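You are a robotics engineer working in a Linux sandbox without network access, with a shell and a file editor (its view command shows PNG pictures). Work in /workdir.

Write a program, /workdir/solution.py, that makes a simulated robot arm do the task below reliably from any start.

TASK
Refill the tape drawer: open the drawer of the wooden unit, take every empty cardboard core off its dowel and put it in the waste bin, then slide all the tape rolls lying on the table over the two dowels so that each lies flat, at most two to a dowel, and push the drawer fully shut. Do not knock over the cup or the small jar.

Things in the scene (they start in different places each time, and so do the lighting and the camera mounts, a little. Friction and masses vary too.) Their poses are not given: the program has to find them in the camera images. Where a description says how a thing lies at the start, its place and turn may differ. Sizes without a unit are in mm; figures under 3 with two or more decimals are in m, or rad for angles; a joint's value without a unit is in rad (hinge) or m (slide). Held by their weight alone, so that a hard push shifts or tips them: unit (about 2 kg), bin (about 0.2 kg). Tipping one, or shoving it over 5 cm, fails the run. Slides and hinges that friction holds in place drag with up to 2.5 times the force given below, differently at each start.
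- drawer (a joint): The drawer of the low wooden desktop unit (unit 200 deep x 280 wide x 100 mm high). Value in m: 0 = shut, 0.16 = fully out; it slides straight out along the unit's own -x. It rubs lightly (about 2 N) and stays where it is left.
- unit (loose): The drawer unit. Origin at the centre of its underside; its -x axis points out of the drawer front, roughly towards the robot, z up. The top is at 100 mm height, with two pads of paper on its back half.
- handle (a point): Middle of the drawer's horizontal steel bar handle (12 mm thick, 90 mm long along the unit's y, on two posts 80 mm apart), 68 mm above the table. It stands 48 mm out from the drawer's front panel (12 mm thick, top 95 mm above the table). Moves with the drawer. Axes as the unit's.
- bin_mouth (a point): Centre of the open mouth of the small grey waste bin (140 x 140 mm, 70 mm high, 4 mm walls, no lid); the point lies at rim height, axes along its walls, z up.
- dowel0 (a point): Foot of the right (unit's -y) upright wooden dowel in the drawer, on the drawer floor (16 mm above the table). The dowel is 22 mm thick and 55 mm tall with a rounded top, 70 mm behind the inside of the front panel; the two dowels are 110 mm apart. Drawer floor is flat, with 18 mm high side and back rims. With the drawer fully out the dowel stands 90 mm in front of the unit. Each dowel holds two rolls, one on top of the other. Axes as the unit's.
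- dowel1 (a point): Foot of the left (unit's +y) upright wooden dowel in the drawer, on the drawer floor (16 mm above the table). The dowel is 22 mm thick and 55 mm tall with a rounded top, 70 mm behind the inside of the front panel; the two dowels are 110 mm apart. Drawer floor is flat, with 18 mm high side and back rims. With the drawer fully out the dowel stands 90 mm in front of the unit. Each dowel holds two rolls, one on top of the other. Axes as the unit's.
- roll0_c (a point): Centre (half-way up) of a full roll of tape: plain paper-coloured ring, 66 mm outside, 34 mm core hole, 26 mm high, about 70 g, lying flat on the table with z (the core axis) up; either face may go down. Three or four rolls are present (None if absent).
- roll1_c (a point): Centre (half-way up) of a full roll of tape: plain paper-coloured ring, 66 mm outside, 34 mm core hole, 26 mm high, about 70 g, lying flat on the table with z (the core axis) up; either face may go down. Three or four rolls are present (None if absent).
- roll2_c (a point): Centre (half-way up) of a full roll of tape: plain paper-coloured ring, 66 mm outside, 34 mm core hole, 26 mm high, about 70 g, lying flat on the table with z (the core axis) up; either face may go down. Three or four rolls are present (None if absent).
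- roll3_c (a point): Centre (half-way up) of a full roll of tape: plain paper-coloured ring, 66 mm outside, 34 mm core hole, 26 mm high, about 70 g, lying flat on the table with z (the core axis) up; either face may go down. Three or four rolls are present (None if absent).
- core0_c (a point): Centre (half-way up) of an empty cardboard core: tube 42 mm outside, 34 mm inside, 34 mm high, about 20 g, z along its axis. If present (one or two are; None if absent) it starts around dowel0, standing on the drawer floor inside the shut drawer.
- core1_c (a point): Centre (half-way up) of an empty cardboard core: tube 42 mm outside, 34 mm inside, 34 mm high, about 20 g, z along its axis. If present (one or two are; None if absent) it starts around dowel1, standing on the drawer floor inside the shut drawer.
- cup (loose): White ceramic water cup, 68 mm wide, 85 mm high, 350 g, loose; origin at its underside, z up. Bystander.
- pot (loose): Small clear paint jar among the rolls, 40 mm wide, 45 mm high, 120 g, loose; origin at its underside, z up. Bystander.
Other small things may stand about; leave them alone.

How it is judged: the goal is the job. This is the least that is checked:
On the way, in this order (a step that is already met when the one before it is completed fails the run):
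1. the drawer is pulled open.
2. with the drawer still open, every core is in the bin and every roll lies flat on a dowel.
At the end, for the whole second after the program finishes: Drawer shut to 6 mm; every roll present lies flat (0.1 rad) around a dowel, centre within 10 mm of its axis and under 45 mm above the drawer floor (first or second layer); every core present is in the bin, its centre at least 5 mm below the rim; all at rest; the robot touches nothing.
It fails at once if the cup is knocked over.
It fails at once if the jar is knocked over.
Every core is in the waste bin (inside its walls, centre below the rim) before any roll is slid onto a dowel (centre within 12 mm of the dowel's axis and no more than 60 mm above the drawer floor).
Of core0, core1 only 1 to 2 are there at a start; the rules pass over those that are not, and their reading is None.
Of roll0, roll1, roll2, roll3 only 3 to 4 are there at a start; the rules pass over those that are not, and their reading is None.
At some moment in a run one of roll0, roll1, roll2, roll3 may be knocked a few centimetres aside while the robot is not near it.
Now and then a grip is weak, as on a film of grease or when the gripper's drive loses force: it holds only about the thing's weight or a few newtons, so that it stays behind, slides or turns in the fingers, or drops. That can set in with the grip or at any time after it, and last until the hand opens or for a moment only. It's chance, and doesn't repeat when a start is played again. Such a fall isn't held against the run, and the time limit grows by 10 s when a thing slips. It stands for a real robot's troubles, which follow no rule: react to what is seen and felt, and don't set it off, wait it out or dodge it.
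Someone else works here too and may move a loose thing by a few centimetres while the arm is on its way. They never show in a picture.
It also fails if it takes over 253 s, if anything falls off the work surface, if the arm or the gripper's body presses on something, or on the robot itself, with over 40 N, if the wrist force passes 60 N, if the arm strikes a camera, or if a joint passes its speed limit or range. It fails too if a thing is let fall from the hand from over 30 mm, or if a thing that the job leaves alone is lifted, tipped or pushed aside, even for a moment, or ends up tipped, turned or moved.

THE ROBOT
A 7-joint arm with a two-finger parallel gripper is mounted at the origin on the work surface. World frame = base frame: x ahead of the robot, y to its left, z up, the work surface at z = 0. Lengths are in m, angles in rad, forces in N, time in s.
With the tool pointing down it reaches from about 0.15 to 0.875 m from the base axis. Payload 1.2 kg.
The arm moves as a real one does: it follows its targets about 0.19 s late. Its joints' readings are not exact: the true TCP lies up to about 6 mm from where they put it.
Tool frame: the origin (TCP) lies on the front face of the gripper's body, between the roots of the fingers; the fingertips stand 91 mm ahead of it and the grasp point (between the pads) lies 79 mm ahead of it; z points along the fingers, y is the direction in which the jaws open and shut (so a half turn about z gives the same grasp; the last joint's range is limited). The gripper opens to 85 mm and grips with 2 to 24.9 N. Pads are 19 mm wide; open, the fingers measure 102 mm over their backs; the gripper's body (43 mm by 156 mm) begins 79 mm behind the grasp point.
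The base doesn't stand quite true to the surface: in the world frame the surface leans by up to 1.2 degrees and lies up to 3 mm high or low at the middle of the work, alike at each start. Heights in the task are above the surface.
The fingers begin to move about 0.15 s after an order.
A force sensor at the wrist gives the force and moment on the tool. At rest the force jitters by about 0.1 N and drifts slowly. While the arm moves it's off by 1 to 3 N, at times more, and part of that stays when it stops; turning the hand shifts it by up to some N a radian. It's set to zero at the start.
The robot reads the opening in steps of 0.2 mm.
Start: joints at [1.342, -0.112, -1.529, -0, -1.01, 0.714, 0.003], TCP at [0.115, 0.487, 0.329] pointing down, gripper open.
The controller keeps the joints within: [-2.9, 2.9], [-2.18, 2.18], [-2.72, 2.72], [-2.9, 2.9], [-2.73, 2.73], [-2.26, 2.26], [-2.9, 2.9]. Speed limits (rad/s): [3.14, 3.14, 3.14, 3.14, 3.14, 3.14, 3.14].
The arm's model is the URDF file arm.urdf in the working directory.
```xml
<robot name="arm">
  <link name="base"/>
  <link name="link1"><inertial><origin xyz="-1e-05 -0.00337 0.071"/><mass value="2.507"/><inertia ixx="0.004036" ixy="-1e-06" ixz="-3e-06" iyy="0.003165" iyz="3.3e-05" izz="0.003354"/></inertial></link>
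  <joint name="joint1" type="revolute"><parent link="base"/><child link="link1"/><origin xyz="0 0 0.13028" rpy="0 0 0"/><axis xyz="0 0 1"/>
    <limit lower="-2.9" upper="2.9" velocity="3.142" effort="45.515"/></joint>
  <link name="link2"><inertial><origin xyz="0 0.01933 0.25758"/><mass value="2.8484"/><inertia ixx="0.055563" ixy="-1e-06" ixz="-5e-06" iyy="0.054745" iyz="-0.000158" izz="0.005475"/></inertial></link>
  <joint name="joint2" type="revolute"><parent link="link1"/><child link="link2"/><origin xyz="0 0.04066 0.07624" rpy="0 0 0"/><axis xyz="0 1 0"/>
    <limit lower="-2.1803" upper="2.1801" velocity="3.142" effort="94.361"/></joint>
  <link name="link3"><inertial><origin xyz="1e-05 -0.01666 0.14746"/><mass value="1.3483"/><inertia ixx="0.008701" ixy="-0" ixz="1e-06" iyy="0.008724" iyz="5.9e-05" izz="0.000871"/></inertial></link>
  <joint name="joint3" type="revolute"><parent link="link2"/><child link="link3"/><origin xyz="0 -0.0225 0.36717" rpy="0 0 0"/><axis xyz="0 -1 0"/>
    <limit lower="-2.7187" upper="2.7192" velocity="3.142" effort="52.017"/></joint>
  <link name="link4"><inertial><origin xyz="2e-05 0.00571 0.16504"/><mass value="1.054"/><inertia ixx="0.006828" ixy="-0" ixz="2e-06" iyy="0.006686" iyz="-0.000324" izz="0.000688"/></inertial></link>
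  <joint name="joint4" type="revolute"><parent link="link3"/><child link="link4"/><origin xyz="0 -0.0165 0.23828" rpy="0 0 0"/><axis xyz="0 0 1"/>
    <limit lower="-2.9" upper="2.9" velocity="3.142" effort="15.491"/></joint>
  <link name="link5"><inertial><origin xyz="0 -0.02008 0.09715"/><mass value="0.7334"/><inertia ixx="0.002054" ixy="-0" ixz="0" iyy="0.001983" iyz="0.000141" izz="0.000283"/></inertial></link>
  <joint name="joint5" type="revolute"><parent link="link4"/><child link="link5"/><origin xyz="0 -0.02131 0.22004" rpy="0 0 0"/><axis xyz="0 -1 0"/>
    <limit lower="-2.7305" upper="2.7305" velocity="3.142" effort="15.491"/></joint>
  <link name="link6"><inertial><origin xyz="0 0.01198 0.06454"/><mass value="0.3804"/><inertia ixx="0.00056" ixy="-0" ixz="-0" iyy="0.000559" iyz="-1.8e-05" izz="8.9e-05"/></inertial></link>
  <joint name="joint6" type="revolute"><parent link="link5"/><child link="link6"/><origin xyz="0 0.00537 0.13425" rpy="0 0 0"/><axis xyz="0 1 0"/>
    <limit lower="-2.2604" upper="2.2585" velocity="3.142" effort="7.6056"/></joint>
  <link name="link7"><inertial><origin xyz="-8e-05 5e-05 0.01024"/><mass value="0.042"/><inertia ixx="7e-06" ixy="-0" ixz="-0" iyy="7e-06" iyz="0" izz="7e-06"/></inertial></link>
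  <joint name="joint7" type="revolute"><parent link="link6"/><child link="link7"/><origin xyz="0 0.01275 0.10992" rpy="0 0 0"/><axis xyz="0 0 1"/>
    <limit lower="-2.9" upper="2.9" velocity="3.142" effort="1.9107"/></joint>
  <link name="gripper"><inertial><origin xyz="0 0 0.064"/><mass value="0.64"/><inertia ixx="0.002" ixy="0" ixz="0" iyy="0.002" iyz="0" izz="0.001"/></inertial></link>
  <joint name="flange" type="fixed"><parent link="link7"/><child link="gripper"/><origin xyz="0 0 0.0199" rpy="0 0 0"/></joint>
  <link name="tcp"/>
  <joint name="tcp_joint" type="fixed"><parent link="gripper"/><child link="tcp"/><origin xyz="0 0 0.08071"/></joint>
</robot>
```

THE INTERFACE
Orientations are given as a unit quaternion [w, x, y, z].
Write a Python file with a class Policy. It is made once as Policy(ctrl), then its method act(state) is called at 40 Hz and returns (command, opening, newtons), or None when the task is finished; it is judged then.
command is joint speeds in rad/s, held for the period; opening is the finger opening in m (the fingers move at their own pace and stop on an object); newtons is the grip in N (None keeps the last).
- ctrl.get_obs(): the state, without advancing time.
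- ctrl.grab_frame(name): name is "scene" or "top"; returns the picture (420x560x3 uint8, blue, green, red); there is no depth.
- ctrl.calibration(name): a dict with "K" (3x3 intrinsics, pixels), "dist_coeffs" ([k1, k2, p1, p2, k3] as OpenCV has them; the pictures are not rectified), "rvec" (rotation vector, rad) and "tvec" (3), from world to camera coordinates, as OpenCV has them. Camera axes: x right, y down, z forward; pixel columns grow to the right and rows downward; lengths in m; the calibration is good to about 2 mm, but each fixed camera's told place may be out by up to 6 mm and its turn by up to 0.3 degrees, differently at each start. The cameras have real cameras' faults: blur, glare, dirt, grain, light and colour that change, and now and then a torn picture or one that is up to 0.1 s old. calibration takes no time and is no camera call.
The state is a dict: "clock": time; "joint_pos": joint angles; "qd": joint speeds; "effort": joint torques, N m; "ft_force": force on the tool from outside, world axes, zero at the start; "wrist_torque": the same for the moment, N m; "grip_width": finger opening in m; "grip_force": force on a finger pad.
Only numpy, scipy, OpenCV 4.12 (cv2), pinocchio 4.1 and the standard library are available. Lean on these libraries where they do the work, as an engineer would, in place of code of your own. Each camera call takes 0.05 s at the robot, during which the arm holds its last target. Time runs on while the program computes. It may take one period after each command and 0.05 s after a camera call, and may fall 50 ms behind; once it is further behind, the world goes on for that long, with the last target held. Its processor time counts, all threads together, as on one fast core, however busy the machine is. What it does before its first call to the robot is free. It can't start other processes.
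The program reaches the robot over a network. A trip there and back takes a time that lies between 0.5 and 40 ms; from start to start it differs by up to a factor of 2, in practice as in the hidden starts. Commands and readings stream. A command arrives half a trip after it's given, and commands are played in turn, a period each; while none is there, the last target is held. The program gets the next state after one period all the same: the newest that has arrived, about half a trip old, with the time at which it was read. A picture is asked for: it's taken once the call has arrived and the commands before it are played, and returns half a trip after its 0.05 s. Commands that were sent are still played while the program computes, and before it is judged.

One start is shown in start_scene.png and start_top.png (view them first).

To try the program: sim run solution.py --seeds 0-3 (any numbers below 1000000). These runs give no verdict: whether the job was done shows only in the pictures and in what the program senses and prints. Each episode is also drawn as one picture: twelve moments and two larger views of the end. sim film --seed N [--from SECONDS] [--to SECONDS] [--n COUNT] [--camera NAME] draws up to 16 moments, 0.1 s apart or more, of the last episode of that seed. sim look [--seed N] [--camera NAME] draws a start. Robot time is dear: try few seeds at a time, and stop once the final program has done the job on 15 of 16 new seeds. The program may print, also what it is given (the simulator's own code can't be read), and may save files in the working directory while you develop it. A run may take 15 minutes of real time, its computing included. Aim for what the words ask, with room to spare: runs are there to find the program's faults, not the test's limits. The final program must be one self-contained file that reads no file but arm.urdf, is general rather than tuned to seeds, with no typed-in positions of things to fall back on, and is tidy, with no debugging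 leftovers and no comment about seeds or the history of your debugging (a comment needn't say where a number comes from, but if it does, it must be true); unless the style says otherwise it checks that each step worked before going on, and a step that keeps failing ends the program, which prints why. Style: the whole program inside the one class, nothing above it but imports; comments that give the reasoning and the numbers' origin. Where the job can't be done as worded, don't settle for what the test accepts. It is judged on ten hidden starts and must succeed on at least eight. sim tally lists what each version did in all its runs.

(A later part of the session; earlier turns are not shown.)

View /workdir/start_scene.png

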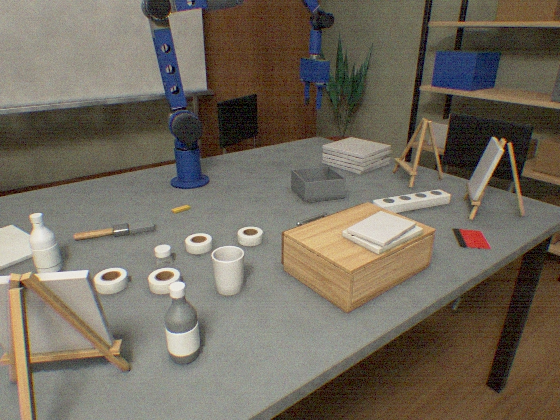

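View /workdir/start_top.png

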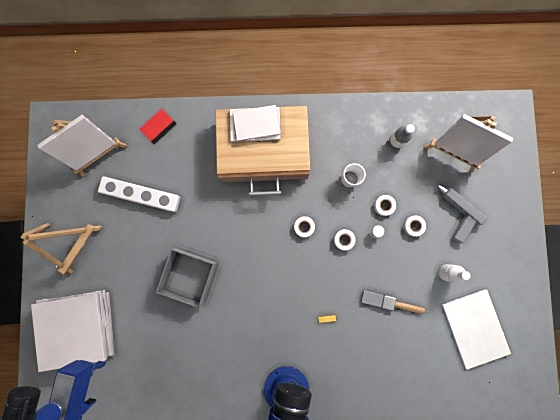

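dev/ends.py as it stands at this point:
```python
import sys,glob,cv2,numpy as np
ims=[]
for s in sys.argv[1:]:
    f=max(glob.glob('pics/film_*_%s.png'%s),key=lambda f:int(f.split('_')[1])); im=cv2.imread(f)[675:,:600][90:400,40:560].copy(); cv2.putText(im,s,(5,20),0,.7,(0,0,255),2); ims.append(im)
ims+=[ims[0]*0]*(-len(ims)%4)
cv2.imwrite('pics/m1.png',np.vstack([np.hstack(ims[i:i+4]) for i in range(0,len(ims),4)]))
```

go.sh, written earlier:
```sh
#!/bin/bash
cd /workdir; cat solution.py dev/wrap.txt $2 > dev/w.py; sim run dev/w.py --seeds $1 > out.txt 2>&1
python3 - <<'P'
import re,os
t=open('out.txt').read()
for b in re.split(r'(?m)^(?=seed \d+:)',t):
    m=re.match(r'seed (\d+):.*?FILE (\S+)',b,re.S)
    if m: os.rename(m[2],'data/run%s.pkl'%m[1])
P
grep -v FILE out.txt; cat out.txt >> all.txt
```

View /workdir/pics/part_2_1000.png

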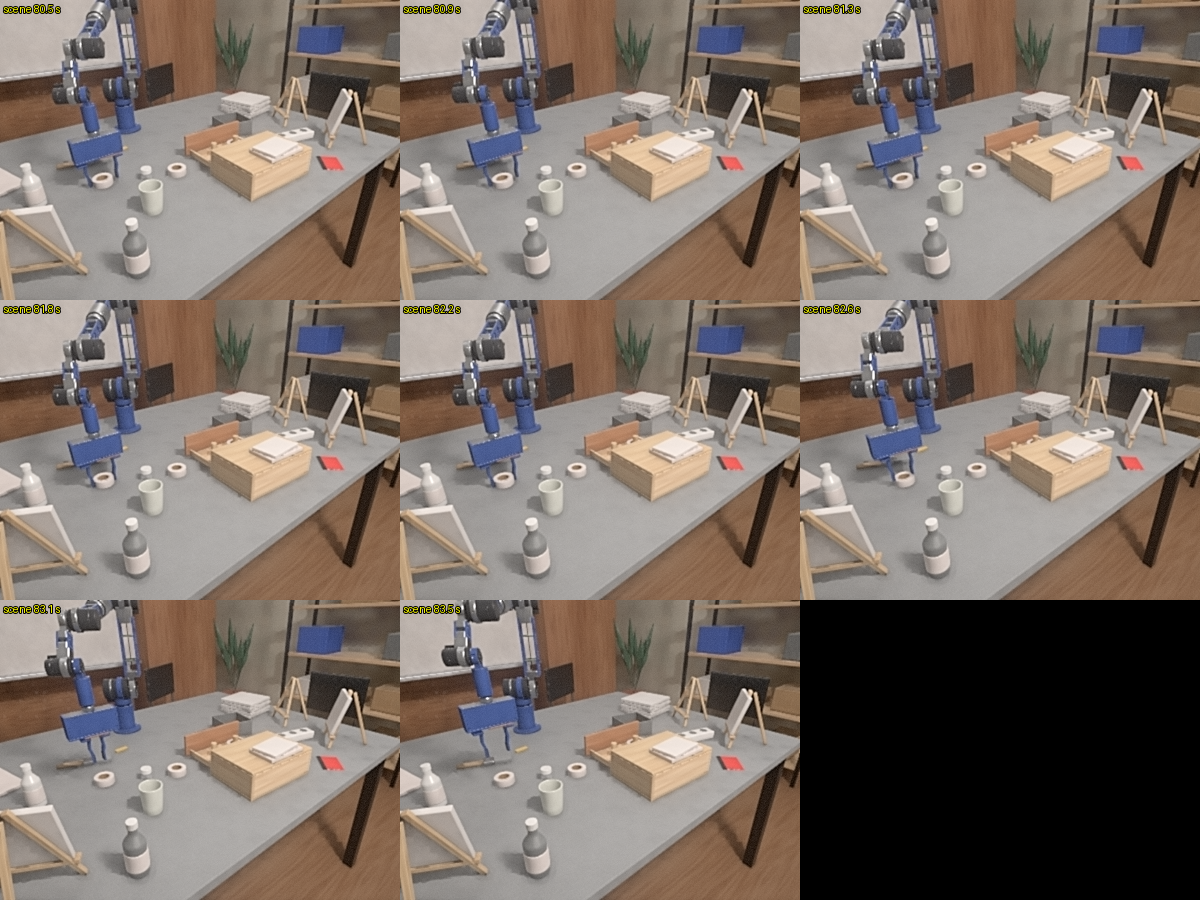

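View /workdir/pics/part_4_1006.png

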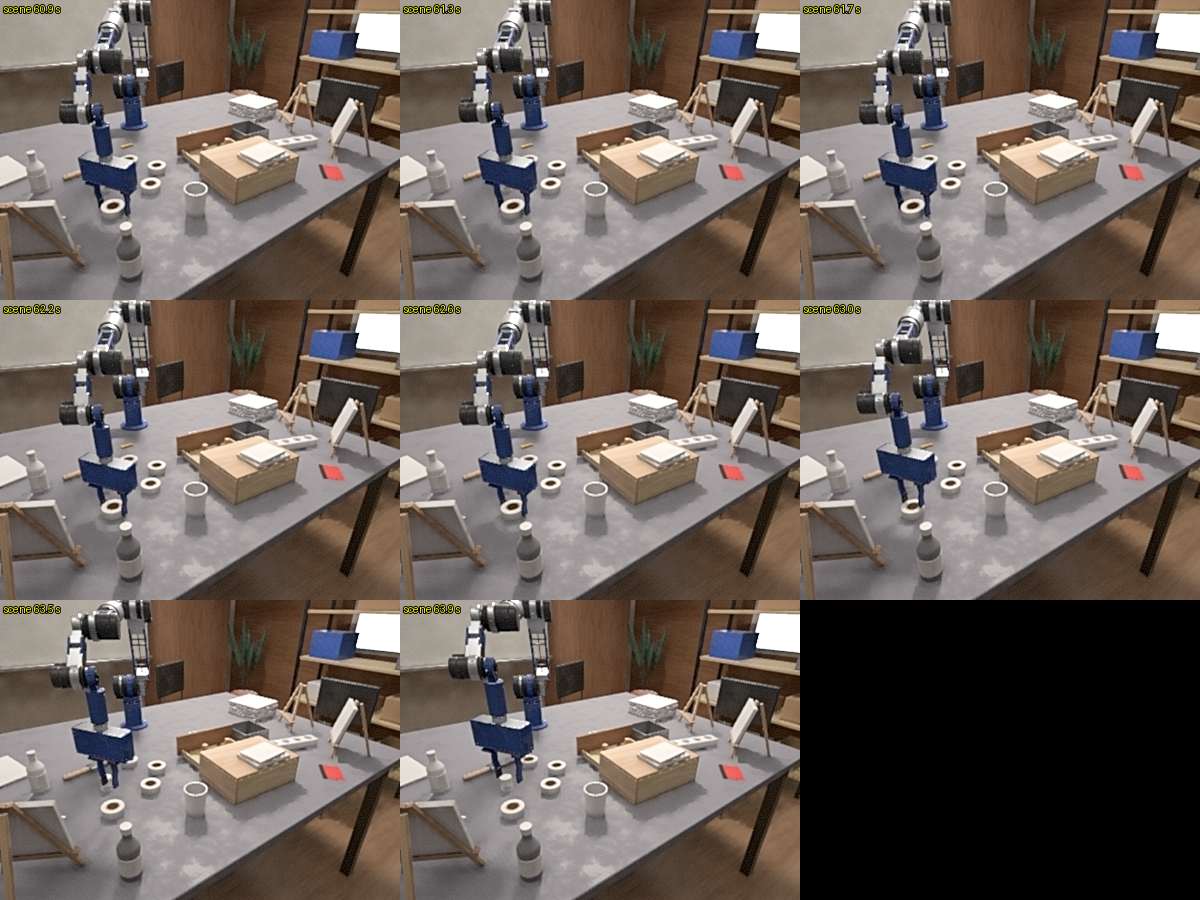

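```bash
cd /workdir && md5sum solution.py && sim run solution.py --seeds 1008-1015 2>&1 | tee dev/final2.log | cut -c1-220
```

```text
072efe5d8714dc053b7cfa008067d48d  solution.py
seed 1008: ran (125.97 s, 1.48 s of it while the program computed)
  peaks (forces smoothed over 0.04 s; joint_speed as a share of its limit): {'wrist_N': 7.56, 'joint_speed': 0.65}; upsets: ['bin was moved 19 mm at 2.0 s', 'roll1 knocked at 16.3 s']
  printed:
    [  0.0 s] 3 rolls on the table
    [ 17.1 s] the drawer is 155 mm open
    [ 35.9 s] the core from dowel 0 is in the bin
    [ 72.8 s] a roll is on dowel 1
    [ 90.9 s] a roll is on dowel 0
    [108.5 s] a roll is on dowel 1
    [124.7 s] the drawer is shut
    [124.7 s] done: 1 in the bin, 3 on the dowels
seed 1009: ran (159.9 s, 2.12 s of it while the program computed)
  peaks (forces smoothed over 0.04 s; joint_speed as a share of its limit): {'wrist_N': 7.81, 'joint_speed': 0.68}; upsets: ['bin was moved 32 mm at 2.2 s', 'roll0 knocked at 6.8 s']
  printed:
    [  0.0 s] 4 rolls on the table
    [ 17.6 s] the drawer is 160 mm open
    [ 36.9 s] the core from dowel 0 is in the bin
    [ 63.3 s] the core from dowel 1 is in the bin
    [ 89.8 s] a roll is on dowel 1
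    [107.2 s] a roll is on dowel 0
    [125.0 s] a roll is on dowel 1
    [142.9 s] a roll is on dowel 0
    [158.6 s] the drawer is shut
    [158.6 s] done: 2 in the bin, 4 on the dowels
seed 1010: ran (158.93 s, 1.89 s of it while the program computed)
  peaks (forces smoothed over 0.04 s; joint_speed as a share of its limit): {'wrist_N': 9.38, 'joint_speed': 0.6}; upsets: ['roll3 knocked at 29.2 s']
  printed:
    [  0.0 s] 4 rolls on the table
    [  0.0 s] moving a roll out of the drawer's way
    [ 33.8 s] the drawer is 157 mm open
    [ 54.1 s] the core from dowel 0 is in the bin
    [ 87.5 s] a roll is on dowel 1
    [106.2 s] a roll is on dowel 0
    [124.1 s] a roll is on dowel 1
    [141.7 s] a roll is on dowel 0
    [157.6 s] the drawer is shut
    [157.6 s] done: 1 in the bin, 4 on the dowels
seed 1011: ran (3.13 s, 1.52 s of it while the program computed)
  peaks (forces smoothed over 0.04 s; joint_speed as a share of its limit): {'wrist_N': 0.23, 'joint_speed': 0.01}
  printed:
    [  0.0 s] 3 rolls on the table
    [  0.0 s] giving up: something that must be left alone stands in the drawer's way
seed 1012: ran (140.65 s, 2.52 s of it while the program computed)
  peaks (forces smoothed over 0.04 s; joint_speed as a share of its limit): {'wrist_N': 8.31, 'joint_speed': 0.58}; upsets: ['roll1 knocked at 22.0 s']
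  printed:
    [  0.0 s] 4 rolls on the table
    [ 18.0 s] the drawer is 157 mm open
    [ 37.6 s] the core from dowel 0 is in the bin
    [ 71.4 s] a roll is on dowel 1
    [ 89.6 s] a roll is on dowel 0
    [107.0 s] a roll is on dowel 1
    [123.6 s] a roll is on dowel 0
    [139.3 s] the drawer is shut
    [139.3 s] done: 1 in the bin, 4 on the dowels
seed 1013: ran (156.86 s, 2.12 s of it while the program computed)
  peaks (forces smoothed over 0.04 s; joint_speed as a share of its limit): {'wrist_N': 9.48, 'joint_speed': 0.54}; upsets: ['bin was moved 30 mm at 2.7 s', 'roll1 knocked at 31.3 s']
  printed:
    [  0.0 s] 4 rolls on the table
    [ 18.4 s] the drawer is 160 mm open
    [ 37.3 s] the core from dowel 0 is in the bin
    [ 61.6 s] the core from dowel 1 is in the bin
    [ 86.9 s] a roll is on dowel 1
    [105.7 s] a roll is on dowel 0
    [123.5 s] a roll is on dowel 1
    [140.0 s] a roll is on dowel 0
    [155.6 s] the drawer is shut
    [155.6 s] done: 2 in the bin, 4 on the dowels
seed 1014: ran (141.97 s, 1.75 s of it while the program computed)
  peaks (forces smoothed over 0.04 s; joint_speed as a share of its limit): {'wrist_N': 8.36, 'joint_speed': 0.45}; upsets: ['roll3 knocked at 40.0 s']
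  printed:
    [  0.0 s] 4 rolls on the table
    [ 17.1 s] the drawer is 158 mm open
    [ 37.1 s] the core from dowel 0 is in the bin
    [ 72.9 s] a roll is on dowel 1
    [ 90.5 s] a roll is on dowel 0
    [108.2 s] a roll is on dowel 1
    [124.8 s] a roll is on dowel 0
    [140.7 s] the drawer is shut
    [140.7 s] done: 1 in the bin, 4 on the dowels
seed 1015: ran (161.67 s, 2.59 s of it while the program computed)
  peaks (forces smoothed over 0.04 s; joint_speed as a share of its limit): {'wrist_N': 8.17, 'joint_speed': 0.45}; upsets: ['bin was moved 29 mm at 2.8 s', 'roll3 knocked at 38.9 s']
  printed:
    [  0.0 s] 4 rolls on the table
    [ 18.7 s] the drawer is 158 mm open
    [ 38.2 s] the core from dowel 0 is in the bin
    [ 64.7 s] the core from dowel 1 is in the bin
    [ 91.4 s] a roll is on dowel 1
    [108.7 s] a roll is on dowel 0
    [127.5 s] a roll is on dowel 1
    [144.3 s] a roll is on dowel 0
    [160.4 s] the drawer is shut
    [160.4 s] done: 2 in the bin, 4 on the dowels
seed 1008 drawn, picture: /workdir/pics/film_68_1008.png
seed 1009 drawn, picture: /workdir/pics/film_68_1009.png
seed 1010 drawn, picture: /workdir/pics/film_68_1010.png
seed 1012 drawn, picture: /workdir/pics/film_68_1012.png
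seed 1013 drawn, picture: /workdir/pics/film_68_1013.png
seed 1014 drawn, picture: /workdir/pics/film_68_1014.png
seed 1015 drawn, picture: /workdir/pics/film_68_1015.png
8 run
```

```bash
cd /workdir && python3 dev/ends.py 1008 1009 1010 1012 1013 1014 1015; sim look --seed 1011 --camera top; sim look --seed 1011 --camera scene; cat dev/go.sh; ls dev
```

```bash
cd /workdir && sed -n 1,540p solution.py
```

View /workdir/pics/m1.png

```text
picture: /workdir/pics/look_105.png
picture: /workdir/pics/look_106.png
#!/bin/bash
cd /workdir; cat solution.py dev/wrap.txt $2 > dev/w.py; sim run dev/w.py --seeds $1 > out.txt 2>&1
python3 - <<'P'
import re,os
t=open('out.txt').read()
for b in re.split(r'(?m)^(?=seed \d+:)',t):
    m=re.match(r'seed (\d+):.*?FILE (\S+)',b,re.S)
    if m: os.rename(m[2],'data/run%s.pkl'%m[1])
P
grep -v FILE out.txt; cat out.txt >> all.txt
a.py
dr.py
ed.py
ends.py
explore.py
final2.log
g.py
go.sh
grab.py
hand.py
hand2.py
hand3.py
ih.py
n.py
n2.py
off.py
p0.py
p_drop.txt
p_edge.txt
p_grip.txt
plot.py
st.py
v1.py
v2.py
v3.py
vis.py
w.py
wrap.txt
```

```text
import itertools
from types import SimpleNamespace

import cv2
import numpy as np
import pinocchio as pin
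from scipy.optimize import least_squares


class Policy:
    """Refills the tape drawer: open it, cores into the bin, rolls onto the dowels, shut it.

    The job is one generator, job(), that yields a command each period. Places are in the table frame as
    the two cameras see it. Cameras and arm disagree by several mm, and a roll has only 6 mm of play on a
    dowel, so the two are tied together by touch: at the handle along the drawer, at a dowel across it.
    The hand always points down. Its pose is (x, y, z) of the fingertips and the direction of the jaws.
    A box's pose is (x, y, yaw). Lengths are in m.
    """

    # Given with the task. Drawer parts are in the unit's frame with the drawer shut.
    DT = 0.025
    START = np.array([1.342, -0.112, -1.529, 0.0, -1.01, 0.714, 0.003])
    TIP = 0.091
    STROKE = 0.160
    FLOOR, DOWEL_TOP, DOWEL_D = 0.016, 0.071, 0.022
    DOWEL_X, DOWEL_Y = -0.030, (-0.055, 0.055)
    BAR_X, BAR_Z, BAR_D = -0.160, 0.068, 0.012
    ROLL_D, ROLL_H, HOLE_D, CORE_D = 0.066, 0.026, 0.034, 0.042

    # Upright round things. TOPS: the white ring or disc they show, as (height, inner radius, outer radius,
    # template radius). PROFILES: stacked cylinders (radius, top). The cup's and jar's outer sizes are given;
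    # the bottles' and the power strip's (half width, half length, height) are estimated from pictures.
    TOPS = {"cup": (0.085, 0.029, 0.035, 0.040), "jar": (0.045, -1, 0.020, 0.028),
            "bottle": (0.140, -1, 0.013, 0.020)}
    PROFILES = {"cup": [(0.034, 0.085)], "jar": [(0.020, 0.045)],
                "bottle": [(0.029, 0.105), (0.022, 0.120), (0.015, 0.140)]}
    STRIP = (0.026, 0.128, 0.035)

    VIEW = np.array([[0.12, -0.62], [0.92, 0.60]])  # the part of the table that is searched
    RES = 0.002  # cell of the plan views, a little finer than the top camera's 3 mm pixels
    LOW, HIGH = 0.122, 0.170  # fingertip heights at which a load clears the unit, and the bottles
    PARK = np.array([0.23, 0.07])  # near the base, the arm hides next to nothing of the work from either camera
    GRIP_Z = 0.004  # fingertips above a gripped roll's underside, so they stay off the roll below
    PIVOT = 0.06  # dragged sideways by its handle, the unit turns this far behind its centre (0.1**2 / 0.16)
    TRIES = 4

    class Stuck(Exception):
        """A step that keeps failing."""

    def __init__(self, ctrl):
        cv2.setNumThreads(1)
        self.ctrl = ctrl
        self.model = pin.buildModelFromUrdf("arm.urdf")
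        self.data = self.model.createData()
        self.tcp = self.model.getFrameId("tcp")
        self.cams = self.top, self.scene = [self.camera(name) for name in ("top", "scene")]
        # The controller sums our speeds onto the nominal start, which the first readings miss by some mrad.
        self.q = self.START.copy()
        self.pose = np.r_[self.hand(self.q).act(np.array([0, 0, self.TIP])), self.q[0] + np.pi / 2 - self.q[6]]
        self.offset = np.zeros(3)  # the arm's coordinates minus the cameras'
        self.opening, self.newtons = 0.085, 5.0
        self.travel = 0.0  # how far the drawer is out
        self.stands, self.strips, self.rolls = [], [], []
        self.stack, self.binned = [0, 0], 0
        self.holding = False
        self.upset = False  # something has fallen or turned in the hand, and may lie oddly
        self.replanned = False  # the last pick was called off because the scene had changed
        self.failed_grasps = []
        self.script = self.job()

    def act(self, state):
        self.state = state
        try:
            return next(self.script, None)
        except self.Stuck as why:
            self.say(f"giving up: {why}")
            return None

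    def say(self, text):
        print(f"[{self.state['clock']:5.1f} s] {text}")

    # ---------------------------------------------------------------------------------------- geometry

    @staticmethod
    def heading(angle):
        return np.array([np.cos(angle), np.sin(angle)])

    @staticmethod
    def placed(pose, points):
        """Points of a box, in the table frame."""
        c, s = np.cos(pose[2]), np.sin(pose[2])
        return np.asarray(points) @ np.array([[c, s, 0], [-s, c, 0], [0, 0, 1]]) + [pose[0], pose[1], 0]

    def relative(self, pose, xy):
        """Plan points in the frame of a box."""
        return (np.asarray(xy) - pose[:2]) @ self.heading(pose[2] + np.array([0, np.pi / 2]))

    @staticmethod
    def rectangle(a, b, z):
        corners = [(-a, -b, z), (a, -b, z), (a, b, z), (-a, b, z)]
        return list(zip(corners, corners[1:] + corners[:1]))

    @staticmethod
    def wire(segments, spacing=0.018):
        """Points along line segments, and the line's direction at each."""
        points, tangents = [], []
        for a, b in np.array(segments, float):
            length = np.linalg.norm(b - a)
            n = max(2, round(length / spacing))
            points.append(a + np.outer((np.arange(n) + 0.5) / n, b - a))
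            tangents.append(np.tile((b - a) / length, (n, 1)))
        return np.vstack(points), np.vstack(tangents)

    def on_drawer(self, x, y):
        return self.placed(self.unit, [x - self.travel, y, 0])[:2]

    def dowel(self, k):
        return self.on_drawer(self.DOWEL_X, self.DOWEL_Y[k])

    def in_drawer(self, xy, margin=0.0):
        x, y = self.relative(self.unit, xy)
        return -0.1 - self.travel - margin < x < -0.1 + margin and abs(y) < 0.12 + margin

    def in_bin(self, xy):
        return np.abs(self.relative(self.bin, xy)).max() < 0.06

    def ground(self, xy):
        return self.FLOOR if self.in_drawer(xy) else 0.0

    # ----------------------------------------------------------------------------------------- cameras

    def camera(self, name):
        cal = self.ctrl.calibration(name)
        K, R = np.array(cal["K"]), cv2.Rodrigues(np.array(cal["rvec"]))[0]
        maps = cv2.initUndistortRectifyMap(K, np.array(cal["dist_coeffs"]), None, K, (560, 420), cv2.CV_32FC1)
        cam = SimpleNamespace(name=name, K=K, told_R=R, told_eye=-R.T @ np.ravel(cal["tvec"]), maps=maps, busy=0.5)
        self.aim(cam, np.zeros(6), np.zeros(3))
        return cam

    def aim(self, cam, error, lean):
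        """Sets a camera's projection from its own error (shift, turn) and the table's (two tilts, height)."""
        tilt = cv2.Rodrigues(np.array([lean[0], lean[1], 0.0]))[0]
        middle = np.r_[self.VIEW.mean(0), 0]
        R = cv2.Rodrigues(error[3:])[0] @ cam.told_R @ tilt
        cam.eye = tilt.T @ (cam.told_eye + error[:3] - middle - [0, 0, lean[2]]) + middle
        cam.P = cam.K @ np.c_[R, -R @ cam.eye]

    def limbs(self):
        """The arm as generous capsules (start, end, radius). Fingers are left out when their load is of interest."""
        hand = self.hand(self.state["joint_pos"])
        joints = [frame.translation.copy() for frame in self.data.oMi]
        parts = [((0, 0, -0.21), (0, 0, -0.07), 0.03)] + [((0, -0.06, z), (0, 0.06, z), 0.03) for z in (-0.02, -0.06)]
        if not self.holding:
            half = self.state["grip_width"] / 2 + 0.004
            parts += [((0, y, 0), (0, y, 0.085), 0.012) for y in (-half, half)]
        return ([(a, b, 0.06) for a, b in zip(joints[:6], joints[1:7])]
                + [(hand.act(np.array(a, float)), hand.act(np.array(b, float)), r) for a, b, r in parts])

    def shoot(self):
        """Gives each camera a fresh picture, a mask of what the arm leaves clear, and two edge maps."""
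        limbs = self.limbs()
        for cam in self.cams:
            # The median of three frames drops a torn one and some of the grain.
            a, b, c = (self.ctrl.grab_frame(cam.name) for _ in range(3))
            median = np.maximum(np.minimum(a, b), np.minimum(np.maximum(a, b), c)).astype(np.float32)
            cam.img = cv2.remap(median, *cam.maps, cv2.INTER_LINEAR, borderMode=cv2.BORDER_REPLICATE)
            cam.clear = np.ones(cam.img.shape[:2], np.float32)
            for start, end, radius in limbs:
                width = 2 * radius * cam.K[0, 0] / np.linalg.norm((start + end) / 2 - cam.eye)
                cv2.line(cam.clear, *self.project(cam, np.array([start, end])).astype(int).tolist(), 0, int(width) + 1)
            # edges holds the doubled gradient angle, so dark-to-light and light-to-dark count alike. Its size
            # saturates just above the grain, which makes it largely independent of the lighting.
            smooth = cv2.GaussianBlur(cam.img, (0, 0), 0.7)
            gx, gy = cv2.Sobel(smooth, -1, 1, 0, scale=1 / 8), cv2.Sobel(smooth, -1, 0, 1, scale=1 / 8)
            xx, yy, xy = (cv2.transform(g, np.full((1, 3), 1 / 3)) for g in (gx * gx, gy * gy, gx * gy))
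            grain = 4 * np.median((xx + yy)[::4, ::4]) + 2
            cam.edges = cv2.merge([g * cam.clear / (xx + yy + grain) for g in (xx - yy, 2 * xy)])
            # busy marks anything but bare table, named or not, and is remembered behind the arm.
            cam.busy = np.where(cam.clear > 0, (xx + yy) / (xx + yy + 3 * grain), cam.busy).astype(np.float32)

    @staticmethod
    def project(cam, points):
        h = points @ cam.P[:, :3].T + cam.P[:, 3]
        return h[..., :2] / h[..., 2:]

    @staticmethod
    def along_ray(cam, xy, z, new_z):
        """Where the camera's ray through a point at height z reaches the height new_z."""
        return cam.eye[:2] + (xy - cam.eye[:2]) * (cam.eye[2] - new_z) / (cam.eye[2] - z)

    @staticmethod
    def sample(img, uv):
        return cv2.remap(img, uv.astype(np.float32), None, cv2.INTER_LINEAR)

    def plan_view(self, cam, img, z, lo, hi):
        """The picture redrawn on the level plane at height z; rows run along x, columns along y."""
        H = cam.P @ np.array([[0, self.RES, lo[0]], [self.RES, 0, lo[1]], [0, 0, z], [0, 0, 1]])
        rows, cols = np.round((hi - lo) / self.RES).astype(int) + 1
        return cv2.warpPerspective(img, H, (cols, rows), flags=cv2.INTER_LINEAR | cv2.WARP_INVERSE_MAP,
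                                   borderMode=cv2.BORDER_REPLICATE)

    # ----------------------------------------------------------------------- boxes, found by their edges

    def unit_wire(self, cam):
        """The top's edges but where the paper covers them, and the two walls that face the scene camera."""
        a, b, h = 0.10, 0.14, 0.10
        edges = [[(-a, -b, h), (-a, b, h)], [(-a, -b, h), (a, -b, h)], [(-a, b, h), (a, b, h)],
                 [(a, -b, h), (a, -0.05, h)], [(a, 0.10, h), (a, b, h)]]
        if cam is self.scene:
            edges += [[(-a, -b, 0), (a, -b, 0)], [(a, -b, 0), (a, b, 0)],
                      [(a, b, 0), (a, b, h)], [(a, -b, 0), (a, -b, h)]]
        return self.wire(edges)

    def drawer_wire(self, cam):
        """The front panel and the bar. The short bar counts threefold, to weigh as much as the panel."""
        if cam is self.scene:
            return self.wire([[(-0.112, -0.138, 0.01), (-0.112, -0.138, 0.095)],
                              [(-0.112, -0.138, 0.095), (-0.112, 0.138, 0.095)]], 0.01)
        panel = [[(x, -0.135, 0.095), (x, 0.135, 0.095)] for x in (-0.100, -0.112)]
        bar = [[(self.BAR_X + r, -0.045, self.BAR_Z), (self.BAR_X + r, 0.045, self.BAR_Z)] for r in (-0.006, 0.006)]
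        return self.wire(panel + 3 * bar, 0.01)

    def bin_wire(self, cam):
        floor = self.rectangle(0.066, 0.066, 0.004) if cam is self.top else []
        return self.wire(self.rectangle(0.069, 0.069, 0.070) + floor)

    def strip_wire(self, _):
        return self.wire(self.rectangle(*self.STRIP))

    def outline(self, cam, pose, wire):
        """A wire's pixels and its normals in the picture."""
        uv = self.project(cam, self.placed(pose, wire[0]))
        along = self.project(cam, self.placed(pose, wire[0] + 0.002 * wire[1])) - uv
        return uv, along[:, ::-1] * [1, -1] / np.linalg.norm(along, axis=1, keepdims=True)

    def edge_scores(self, cams, model, places, yaws, blur):
        """For each yaw and place, roughly the share of the model's wire that lies on an edge of its direction."""
        scores = np.zeros((len(yaws), len(places)))
        for cam in cams:
            wire, edges = model(cam), cv2.GaussianBlur(cam.edges, (0, 0), blur)
            shifts = (places @ cam.P[:, :2].T).astype(np.float32)[:, None]
            for score, yaw in zip(scores, yaws):
                nx, ny = self.outline(cam, [*places.mean(0), yaw], wire)[1].T
                h = (self.placed([0, 0, yaw], wire[0]) @ cam.P[:, :3].T + cam.P[:, 3]).astype(np.float32) + shifts
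                seen = self.sample(edges, h[..., :2] / h[..., 2:]).reshape(len(places), -1)
                score += seen @ np.c_[nx * nx - ny * ny, 2 * nx * ny].ravel().astype(np.float32) / len(nx)
        return scores / len(cams)

    def find_box(self, cams, model, pose, span, turn, step):
        """Coarse, then fine grid search about a pose. Yaw steps of 8 rad/m move the ends by about one step."""
        for reach, swing, cell in ((span, turn, step), (step, 8 * step, self.RES)):
            axes = [np.linspace(-r, r, 2 * round(r / cell) + 1) for r in np.broadcast_to(reach, 2)]
            places = np.array(list(itertools.product(*axes))) + pose[:2]
            yaws = pose[2] + np.linspace(-swing, swing, 2 * round(swing / (8 * cell)) + 1)
            scores = self.edge_scores(cams, model, places, yaws, max(0.5, 130 * cell))
            i, j = np.unravel_index(scores.argmax(), scores.shape)
            pose = np.r_[places[j], yaws[i]]
        return pose, scores[i, j]

    def edge_gaps(self, cam, pose):
        """Finds the unit's edges to a fraction of a pixel near a pose; returns any pose's misses as a function."""
        wire = self.unit_wire(cam)
        uv, normal = self.outline(cam, pose, wire)
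        steps = np.arange(-3, 3.01, 0.25)
        line = uv[:, None] + steps[:, None] * normal[:, None]
        along = normal[:, None, ::-1] * [1, -1]
        profile = np.mean([self.sample(cam.img, line + k * along) for k in (-1.5, -0.5, 0.5, 1.5)], axis=0)
        jump = np.linalg.norm(profile[:, 8:] - profile[:, :-8], axis=2)
        weight = np.maximum(jump - 0.7 * jump.max(1, keepdims=True), 1e-9)
        shift = weight @ steps[4:-4] / weight.sum(1)
        good = (jump.max(1) > 12) & (abs(shift) < 1.5) & (self.sample(cam.clear, line).min(1) > 0.5)
        seen = uv + shift[:, None] * normal
        return lambda p: ((self.project(cam, self.placed(p, wire[0])) - seen) * normal).sum(1)[good]

    def track_unit(self):
        pose, score = self.find_box(self.cams, self.unit_wire, self.unit, 0.06, 0.2, 0.006)
        if score > 0.3:
            gaps = [self.edge_gaps(cam, pose) for cam in self.cams]
            self.unit = least_squares(lambda p: np.concatenate([gap(p) for gap in gaps]), pose,
                                      loss="soft_l1", f_scale=0.5).x

    def track_bin(self, least):
< truncated lines 283-291 >
... 0.54), np.pi / 4, 0.008)
        if score < 0.25:
            raise self.Stuck("the bin is not to be seen")

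    def measure_travel(self):
        travels = np.arange(-0.004, self.STROKE + 0.006, 0.0005)
        places = self.unit[:2] - np.outer(travels, self.heading(self.unit[2]))
        scores = self.edge_scores(self.cams, self.drawer_wire, places, [self.unit[2]], 0.7)[0]
        near = abs(travels - travels[scores.argmax()]) < 0.004
        self.travel = np.average(travels, weights=near * np.maximum(scores - 0.8 * scores.max(), 1e-9))

    # ------------------------------------------------------------------- round things, found by template

    def ring_map(self, cam, shape, lo, hi):
        """Normalised correlation with a white ring, in the blue channel, where cardboard and wood are darkest."""
        z, inner, outer, rim = shape
        n = int(rim / self.RES) + 1
        r = np.hypot(*np.mgrid[-n:n + 1, -n:n + 1]) * self.RES
        window = ((r <= rim) / np.sum(r <= rim)).astype(np.float32)
        ring = np.clip((r - inner) / 0.003 + 0.5, 0, 1) * np.clip((outer - r) / 0.003 + 0.5, 0, 1)
        ring -= (ring * window).sum()
        ring *= window / np.sqrt((ring * ring * window).sum())
        view = self.plan_view(cam, cam.img[..., 0], z, lo - n * self.RES, hi + n * self.RES)
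        variance = cv2.filter2D(view * view, -1, window) - cv2.filter2D(view, -1, window) ** 2
        match = cv2.filter2D(view, -1, ring.astype(np.float32)) / np.sqrt(np.maximum(variance, 0) + 16)
        return match[n:-n, n:-n] * self.plan_view(cam, cam.clear, z, lo, hi)

    def peaks(self, scores, lo, least):
        """Yields (xy, score) of a plan view's separate maxima, the best first."""
        scores = scores.copy()
        while True:
            _, best, _, (j, i) = cv2.minMaxLoc(scores)
            if best < least:
                return
            i0, j0 = max(i - 2, 0), max(j - 2, 0)
            m = cv2.moments(np.maximum(scores[i0:i + 3, j0:j + 3] - (best - 0.1), 0))
            yield lo + self.RES * np.array([i0 + m["m01"] / m["m00"], j0 + m["m10"] / m["m00"]]), best
            cv2.circle(scores, (j, i), round(0.045 / self.RES), -9, -1)

    def best_ring(self, cams, shape, centre, span):
        scores = np.mean([self.ring_map(cam, shape, centre - span, centre + span) for cam in cams], axis=0)
        return next(self.peaks(scores, centre - span, -2))

    def roll_shape(self, z, rim):
        """Template of a roll lying at height z. A rim of 0.038 takes in the table around it, 0.030 only the hole."""
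        return z + self.ROLL_H, self.HOLE_D / 2, self.ROLL_D / 2, rim

    def brown_hole(self, cam, xy):
        """Tells a roll's cardboard lining from the grey middle of a socket or of the jar's foot."""
        turn = self.heading(np.linspace(0, 2 * np.pi, 24)).T
        hole, ring = (self.sample(cam.img, self.project(cam, np.c_[xy + r * turn, np.full(24, self.ROLL_H)])[None])
                      .mean((0, 1)) + 1 for r in (0.012, 0.025))
        return hole[2] / hole[0] > 1.16 * ring[2] / ring[0]

    def find_rolls(self, lo, hi, least=0.58):
        """Rolls that are not on a dowel. Either camera will do: glare can blind the top one, the cup the other.

        From above, rolls score 0.7 to 0.9 in fair light; only the cup and the strip's sockets come near.
        From the side, rolls score about 0.9 and look-alikes up to 0.82.
        """
        top = self.ring_map(self.top, self.roll_shape(0, 0.038), lo, hi)
        side = self.ring_map(self.scene, self.roll_shape(0, 0.033), lo, hi)
        rolls = [self.level_roll(xy) for xy, score in self.peaks(top, lo, least)
                 if score > 0.66 or self.brown_hole(self.top, xy) or self.brown_hole(self.scene, xy)]
        for xy, _ in self.peaks(side, lo, 0.85):
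            known = [self.along_ray(self.scene, r.xy, r.z + self.ROLL_H, self.ROLL_H) for r in rolls]
            if (self.brown_hole(self.scene, xy) and not self.in_drawer(xy, 0.03)
                    and all(np.linalg.norm(xy - p) > 0.045 for p in known)):
                rolls.append(self.refine_roll(xy, 0.0))
        taken = [(s.xy, 0.035) for s in self.stands if s.kind == "cup"]
        taken += [(self.dowel(k), 0.011) for k in range(2) if self.travel > 0.1]
        return [r for r in rolls if all(np.linalg.norm(r.xy - xy) > radius for xy, radius in taken)
                and all(np.any(np.abs(self.relative(strip, r.xy)) > self.STRIP[:2]) for strip in self.strips)]

    def level_roll(self, xy):
        """A roll seen from above lies on the ground, unless the side view shows it on other rolls or the unit."""
        ground = z = self.ground(xy)
        for level in (ground + self.ROLL_H, ground + 2 * self.ROLL_H, 0.1) if self.upset else ():
            spot = self.along_ray(self.top, xy, self.ROLL_H, level + self.ROLL_H)
            if self.best_ring([self.scene], self.roll_shape(level, 0.033), spot, 0.006)[1] > 0.85:
                z = level
        return self.refine_roll(self.along_ray(self.top, xy, self.ROLL_H, z + self.ROLL_H), z)

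    def refine_roll(self, xy, z):
        """Averages the cameras that see the hole well."""
        views = [self.best_ring([cam], self.roll_shape(z, 0.030), xy, 0.02) for cam in self.cams]
        weights = [max(score - 0.8, 0) for _, score in views]
        if sum(weights) > 0:
            xy = np.average([p for p, _ in views], axis=0, weights=weights)
        return SimpleNamespace(xy=xy, z=z, views=views)

    def layers_seen(self, k):
        """Rolls on a dowel: any roll shows from above, and only an upper one shows whole from the side."""
        upper = self.best_ring([self.scene], self.roll_shape(self.FLOOR + self.ROLL_H, 0.033), self.dowel(k), 0.01)[1]
        lower = self.best_ring([self.top], self.roll_shape(self.FLOOR, 0.038), self.dowel(k), 0.01)[1]
        return 2 if upper > 0.55 else int(lower > 0.43)  # with no such roll, either scores 0.35 or less

    def offset_in_hand(self):
        """How far the held roll sits off the pads' middle, along the unit's x.

        The jaws centre it along the unit's y, so its bearing in the side view is enough, whatever its height.
        """
        hand = self.measured()
        xy, score = self.best_ring([self.scene], self.roll_shape(hand[2] - self.GRIP_Z, 0.030), hand[:2], 0.03)
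        sideways = (hand[:2] - self.scene.eye[:2])[::-1] * [1, -1]
        offset = (xy - hand[:2]) @ sideways / (self.heading(self.unit[2]) @ sideways)
        return np.clip(offset, -0.012, 0.012) if score > 0.5 else 0.0

    def newcomer(self, before, white):
        """The patch that has turned most white (a roll) or brown (a core) since an earlier top view.

        Finds a fallen thing however it lies. Returns its place, the direction of its long side, and the rise
        in log blue, or in log red over blue.
        """
        lo, hi = self.VIEW
        weights = np.float32([1, 0, 0] if white else [-1, 0, 1])
        now, then = (np.log(view.img + 10) @ weights for view in (self.top, before))
        change = now - then - np.median(now - then, axis=1, keepdims=True)  # exposure and flicker act on whole rows
        # It must also stand out from its surroundings, which a place that something has left does not.
        change = np.maximum(np.minimum(change, now - cv2.GaussianBlur(now, (0, 0), 20)), 0)
        if white:
            change *= before.img[..., 0] < 245  # what was burnt out cannot have got whiter
        view = self.plan_view(self.top, change * self.top.clear * before.clear, 0.035, lo, hi)
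        view[np.hypot(*(np.indices(view.shape) * self.RES + lo[:, None, None])) > 0.8] = 0  # out of easy reach
        for xy in [t.xy for t in self.rolls + self.stands] + [self.dowel(k) for k in range(2) if self.stack[k]]:
            cv2.circle(view, np.round((xy - lo) / self.RES).astype(int)[::-1].tolist(), round(0.036 / self.RES), 0, -1)
        blobs = cv2.GaussianBlur(view, (0, 0), 0.014 / self.RES) - cv2.GaussianBlur(view, (0, 0), 0.05 / self.RES)
        _, rise, _, centre = cv2.minMaxLoc(blobs)
        patch = cv2.GaussianBlur(view, (0, 0), 1.5)
        patch *= cv2.circle(np.zeros_like(view), centre, round(0.04 / self.RES), 1, -1)
        corners = cv2.boxPoints(cv2.minAreaRect(np.argwhere(patch >= 0.4 * patch.max()).astype(np.float32)))
        long_side = max(np.diff(corners[:3], axis=0), key=np.linalg.norm)
        return lo + self.RES * corners.mean(0), np.arctan2(long_side[1], long_side[0]), rise

    # ----------------------------------------------------------------------------------------- looking

    def register(self):
        """Bundle adjustment: corrects both cameras until they agree on the unit and the rolls."""
        poses = [self.find_box([cam], self.unit_wire, self.unit, 0.04, 0.06, 0.008)[0] for cam in self.cams]
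        gaps = [self.edge_gaps(cam, pose) for cam, pose in zip(self.cams, poses)]
        rolls = [r for r in self.find_rolls(*self.VIEW) if min(score for _, score in r.views) > 0.85]
        pixels = [[self.project(cam, np.r_[r.views[k][0], self.ROLL_H]) for r in rolls]
                  for k, cam in enumerate(self.cams)]
        # Priors near half the stated bounds: cameras 6 mm and 0.3 degrees, table 1.2 degrees and 3 mm.
        spread = np.r_[np.tile([0.0035] * 3 + [0.003] * 3, 2), 0.008, 0.008, 0.002]

        def misfit(x):
            parts = [x[:15] / spread]
            for k, cam in enumerate(self.cams):
                self.aim(cam, x[6 * k:6 * k + 6], x[12:15])
                parts.append(gaps[k](x[15:18]))
                parts += [(self.project(cam, np.r_[xy, self.ROLL_H]) - uv) / 0.35
                          for xy, uv in zip(x[18:].reshape(-1, 2), pixels[k])]
            return np.concatenate(parts)

        start = np.concatenate([np.zeros(15), poses[0], *(r.xy for r in rolls)])
        best = least_squares(misfit, start, loss="soft_l1", x_scale=0.003, max_nfev=40).x
        misfit(best)  # leaves the cameras aimed at the solution
        self.unit = best[15:18]

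    def first_look(self):
        self.shoot()
        lo, hi = self.VIEW
        self.unit, score = self.find_box([self.top], self.unit_wire, np.r_[self.VIEW.mean(0) + [0.15, 0], 0],
                                         (0.2, 0.35), 0.4, 0.01)
        if score < 0.45:
            raise self.Stuck("the drawer unit is not to be seen")
        self.register()
        self.find_bin()
        for y in (-0.3, 0.3):  # a power strip matters only where it may reach into the drawer's way
            beside = np.r_[self.on_drawer(-0.15, y), self.unit[2]]
            pose, score = self.find_box([self.top], self.strip_wire, beside, 0.16, 0.7, 0.008)
            if score > 0.6:
                self.strips.append(pose)
        # A white top counts if both cameras see it at the thing's height. Bottles come last and with a low
        # bar, because one too many costs only a detour.
        for kind, least, most in (("cup", 0.35, 1), ("jar", 0.5, 1), ("bottle", 0.55, 4)):
            scores = np.mean([self.ring_map(cam, self.TOPS[kind], lo, hi) for cam in self.cams], axis=0)
            found = (SimpleNamespace(kind=kind, xy=xy, score=score) for xy, score in self.peaks(scores, lo, least)
                     if all(np.linalg.norm(xy - other.xy) > 0.045 for other in self.rolls + self.stands))
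            self.stands += list(itertools.islice(found, most))
            if kind == "cup":  # from above it looks like a roll, so it has to be known first
                self.rolls = self.find_rolls(lo, hi)
        self.count = int(np.clip(len(self.rolls), 3, 4))
        self.last_view = self.full_view = SimpleNamespace(img=self.top.img, clear=self.top.clear)

    def look(self):
        """Takes pictures from where the arm is and follows whatever someone may have shifted."""
        yield from self.settle()
        self.shoot()
        self.track_unit()
        for stand in self.stands:
            xy, score = self.best_ring(self.cams, self.TOPS[stand.kind], stand.xy, 0.06)
            if score > 0.8 * stand.score:
                stand.xy = xy
        yield from self.tick()

    def survey(self):
        """Steps out of the cameras' way and finds everything afresh."""
        yield from self.fly(self.PARK, self.pose[3], self.HIGH)
        yield from self.look()
        self.measure_travel()
        if not self.track_bin(0.42):
            self.find_bin()
        self.rolls = self.find_rolls(*self.VIEW)
        if self.rolls_missing():
            self.rolls = self.find_rolls(*self.VIEW, least=0.48)  # a leaning roll matches less well
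        self.last_view = SimpleNamespace(img=self.top.img, clear=self.top.clear)
        if not self.rolls_missing():
            self.full_view = self.last_view
        yield from self.tick()

    def rolls_missing(self):
        return len(self.rolls) + sum(self.stack) < self.count

    # ---------------------------------------------------------------------------------------- planning

    def fence(self, pose, radius, segments):
        return [(x, y, radius, z) for x, y, z in self.placed(pose, self.wire(segments, 0.006)[0])]

    def bystanders(self, kinds):
        """The bin, the strips and the round things of some kinds, as upright cylinders (x, y, radius, top)."""
        rows = [(*s.xy, *part) for s in self.stands if s.kind in kinds for part in self.PROFILES[s.kind]]
        rows += self.fence(self.bin, 0.002, self.rectangle(0.068, 0.068, 0.070))
        for strip in self.strips:
            rows += self.fence(strip, 0.002, self.rectangle(*self.STRIP))
        return np.array(rows)

    def obstacles(self, but=None):
        """Everything known but one roll, as upright cylinders (x, y, radius, top)."""
        rows = [(*r.xy, self.ROLL_D / 2, r.z + self.ROLL_H) for r in self.rolls if r is not but]
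        rows += [(*self.dowel(k), (self.ROLL_D if self.stack[k] else self.DOWEL_D) / 2, self.DOWEL_TOP)
                 for k in range(2)]
        panel, bar = -0.106 - self.travel, self.BAR_X - self.travel
        rows += self.fence(self.unit, 0.006, [
            *self.rectangle(0.094, 0.134, 0.1), [(panel, -0.134, 0.095), (panel, 0.134, 0.095)],
            *([(panel, y, 0.034), (-0.1, y, 0.034)] for y in (-0.122, 0.122)),  # side rims
            *([(panel, y, 0.074), (bar, y, 0.074)] for y in (-0.04, 0.04)),  # the handle's posts
            [(bar, -0.045, 0.074), (bar, 0.045, 0.074)]])
        return np.vstack([self.bystanders(self.PROFILES), rows])

    def sweep_gap(self, unit, xy):
        """Signed distance of plan points from the ground that the unit, its open drawer and the hand on it cover."""
        x, y = self.relative(unit, xy).T
        gaps = []
        for front, half in ((-0.112 - self.STROKE, 0.14), (self.BAR_X - self.STROKE - 0.035, 0.045)):
            dx, dy = np.maximum(front - x, x - 0.1), abs(y) - half
            gaps.append(np.hypot(np.maximum(dx, 0), np.maximum(dy, 0)) + np.minimum(np.maximum(dx, dy), 0))
        return np.minimum(*gaps)
```

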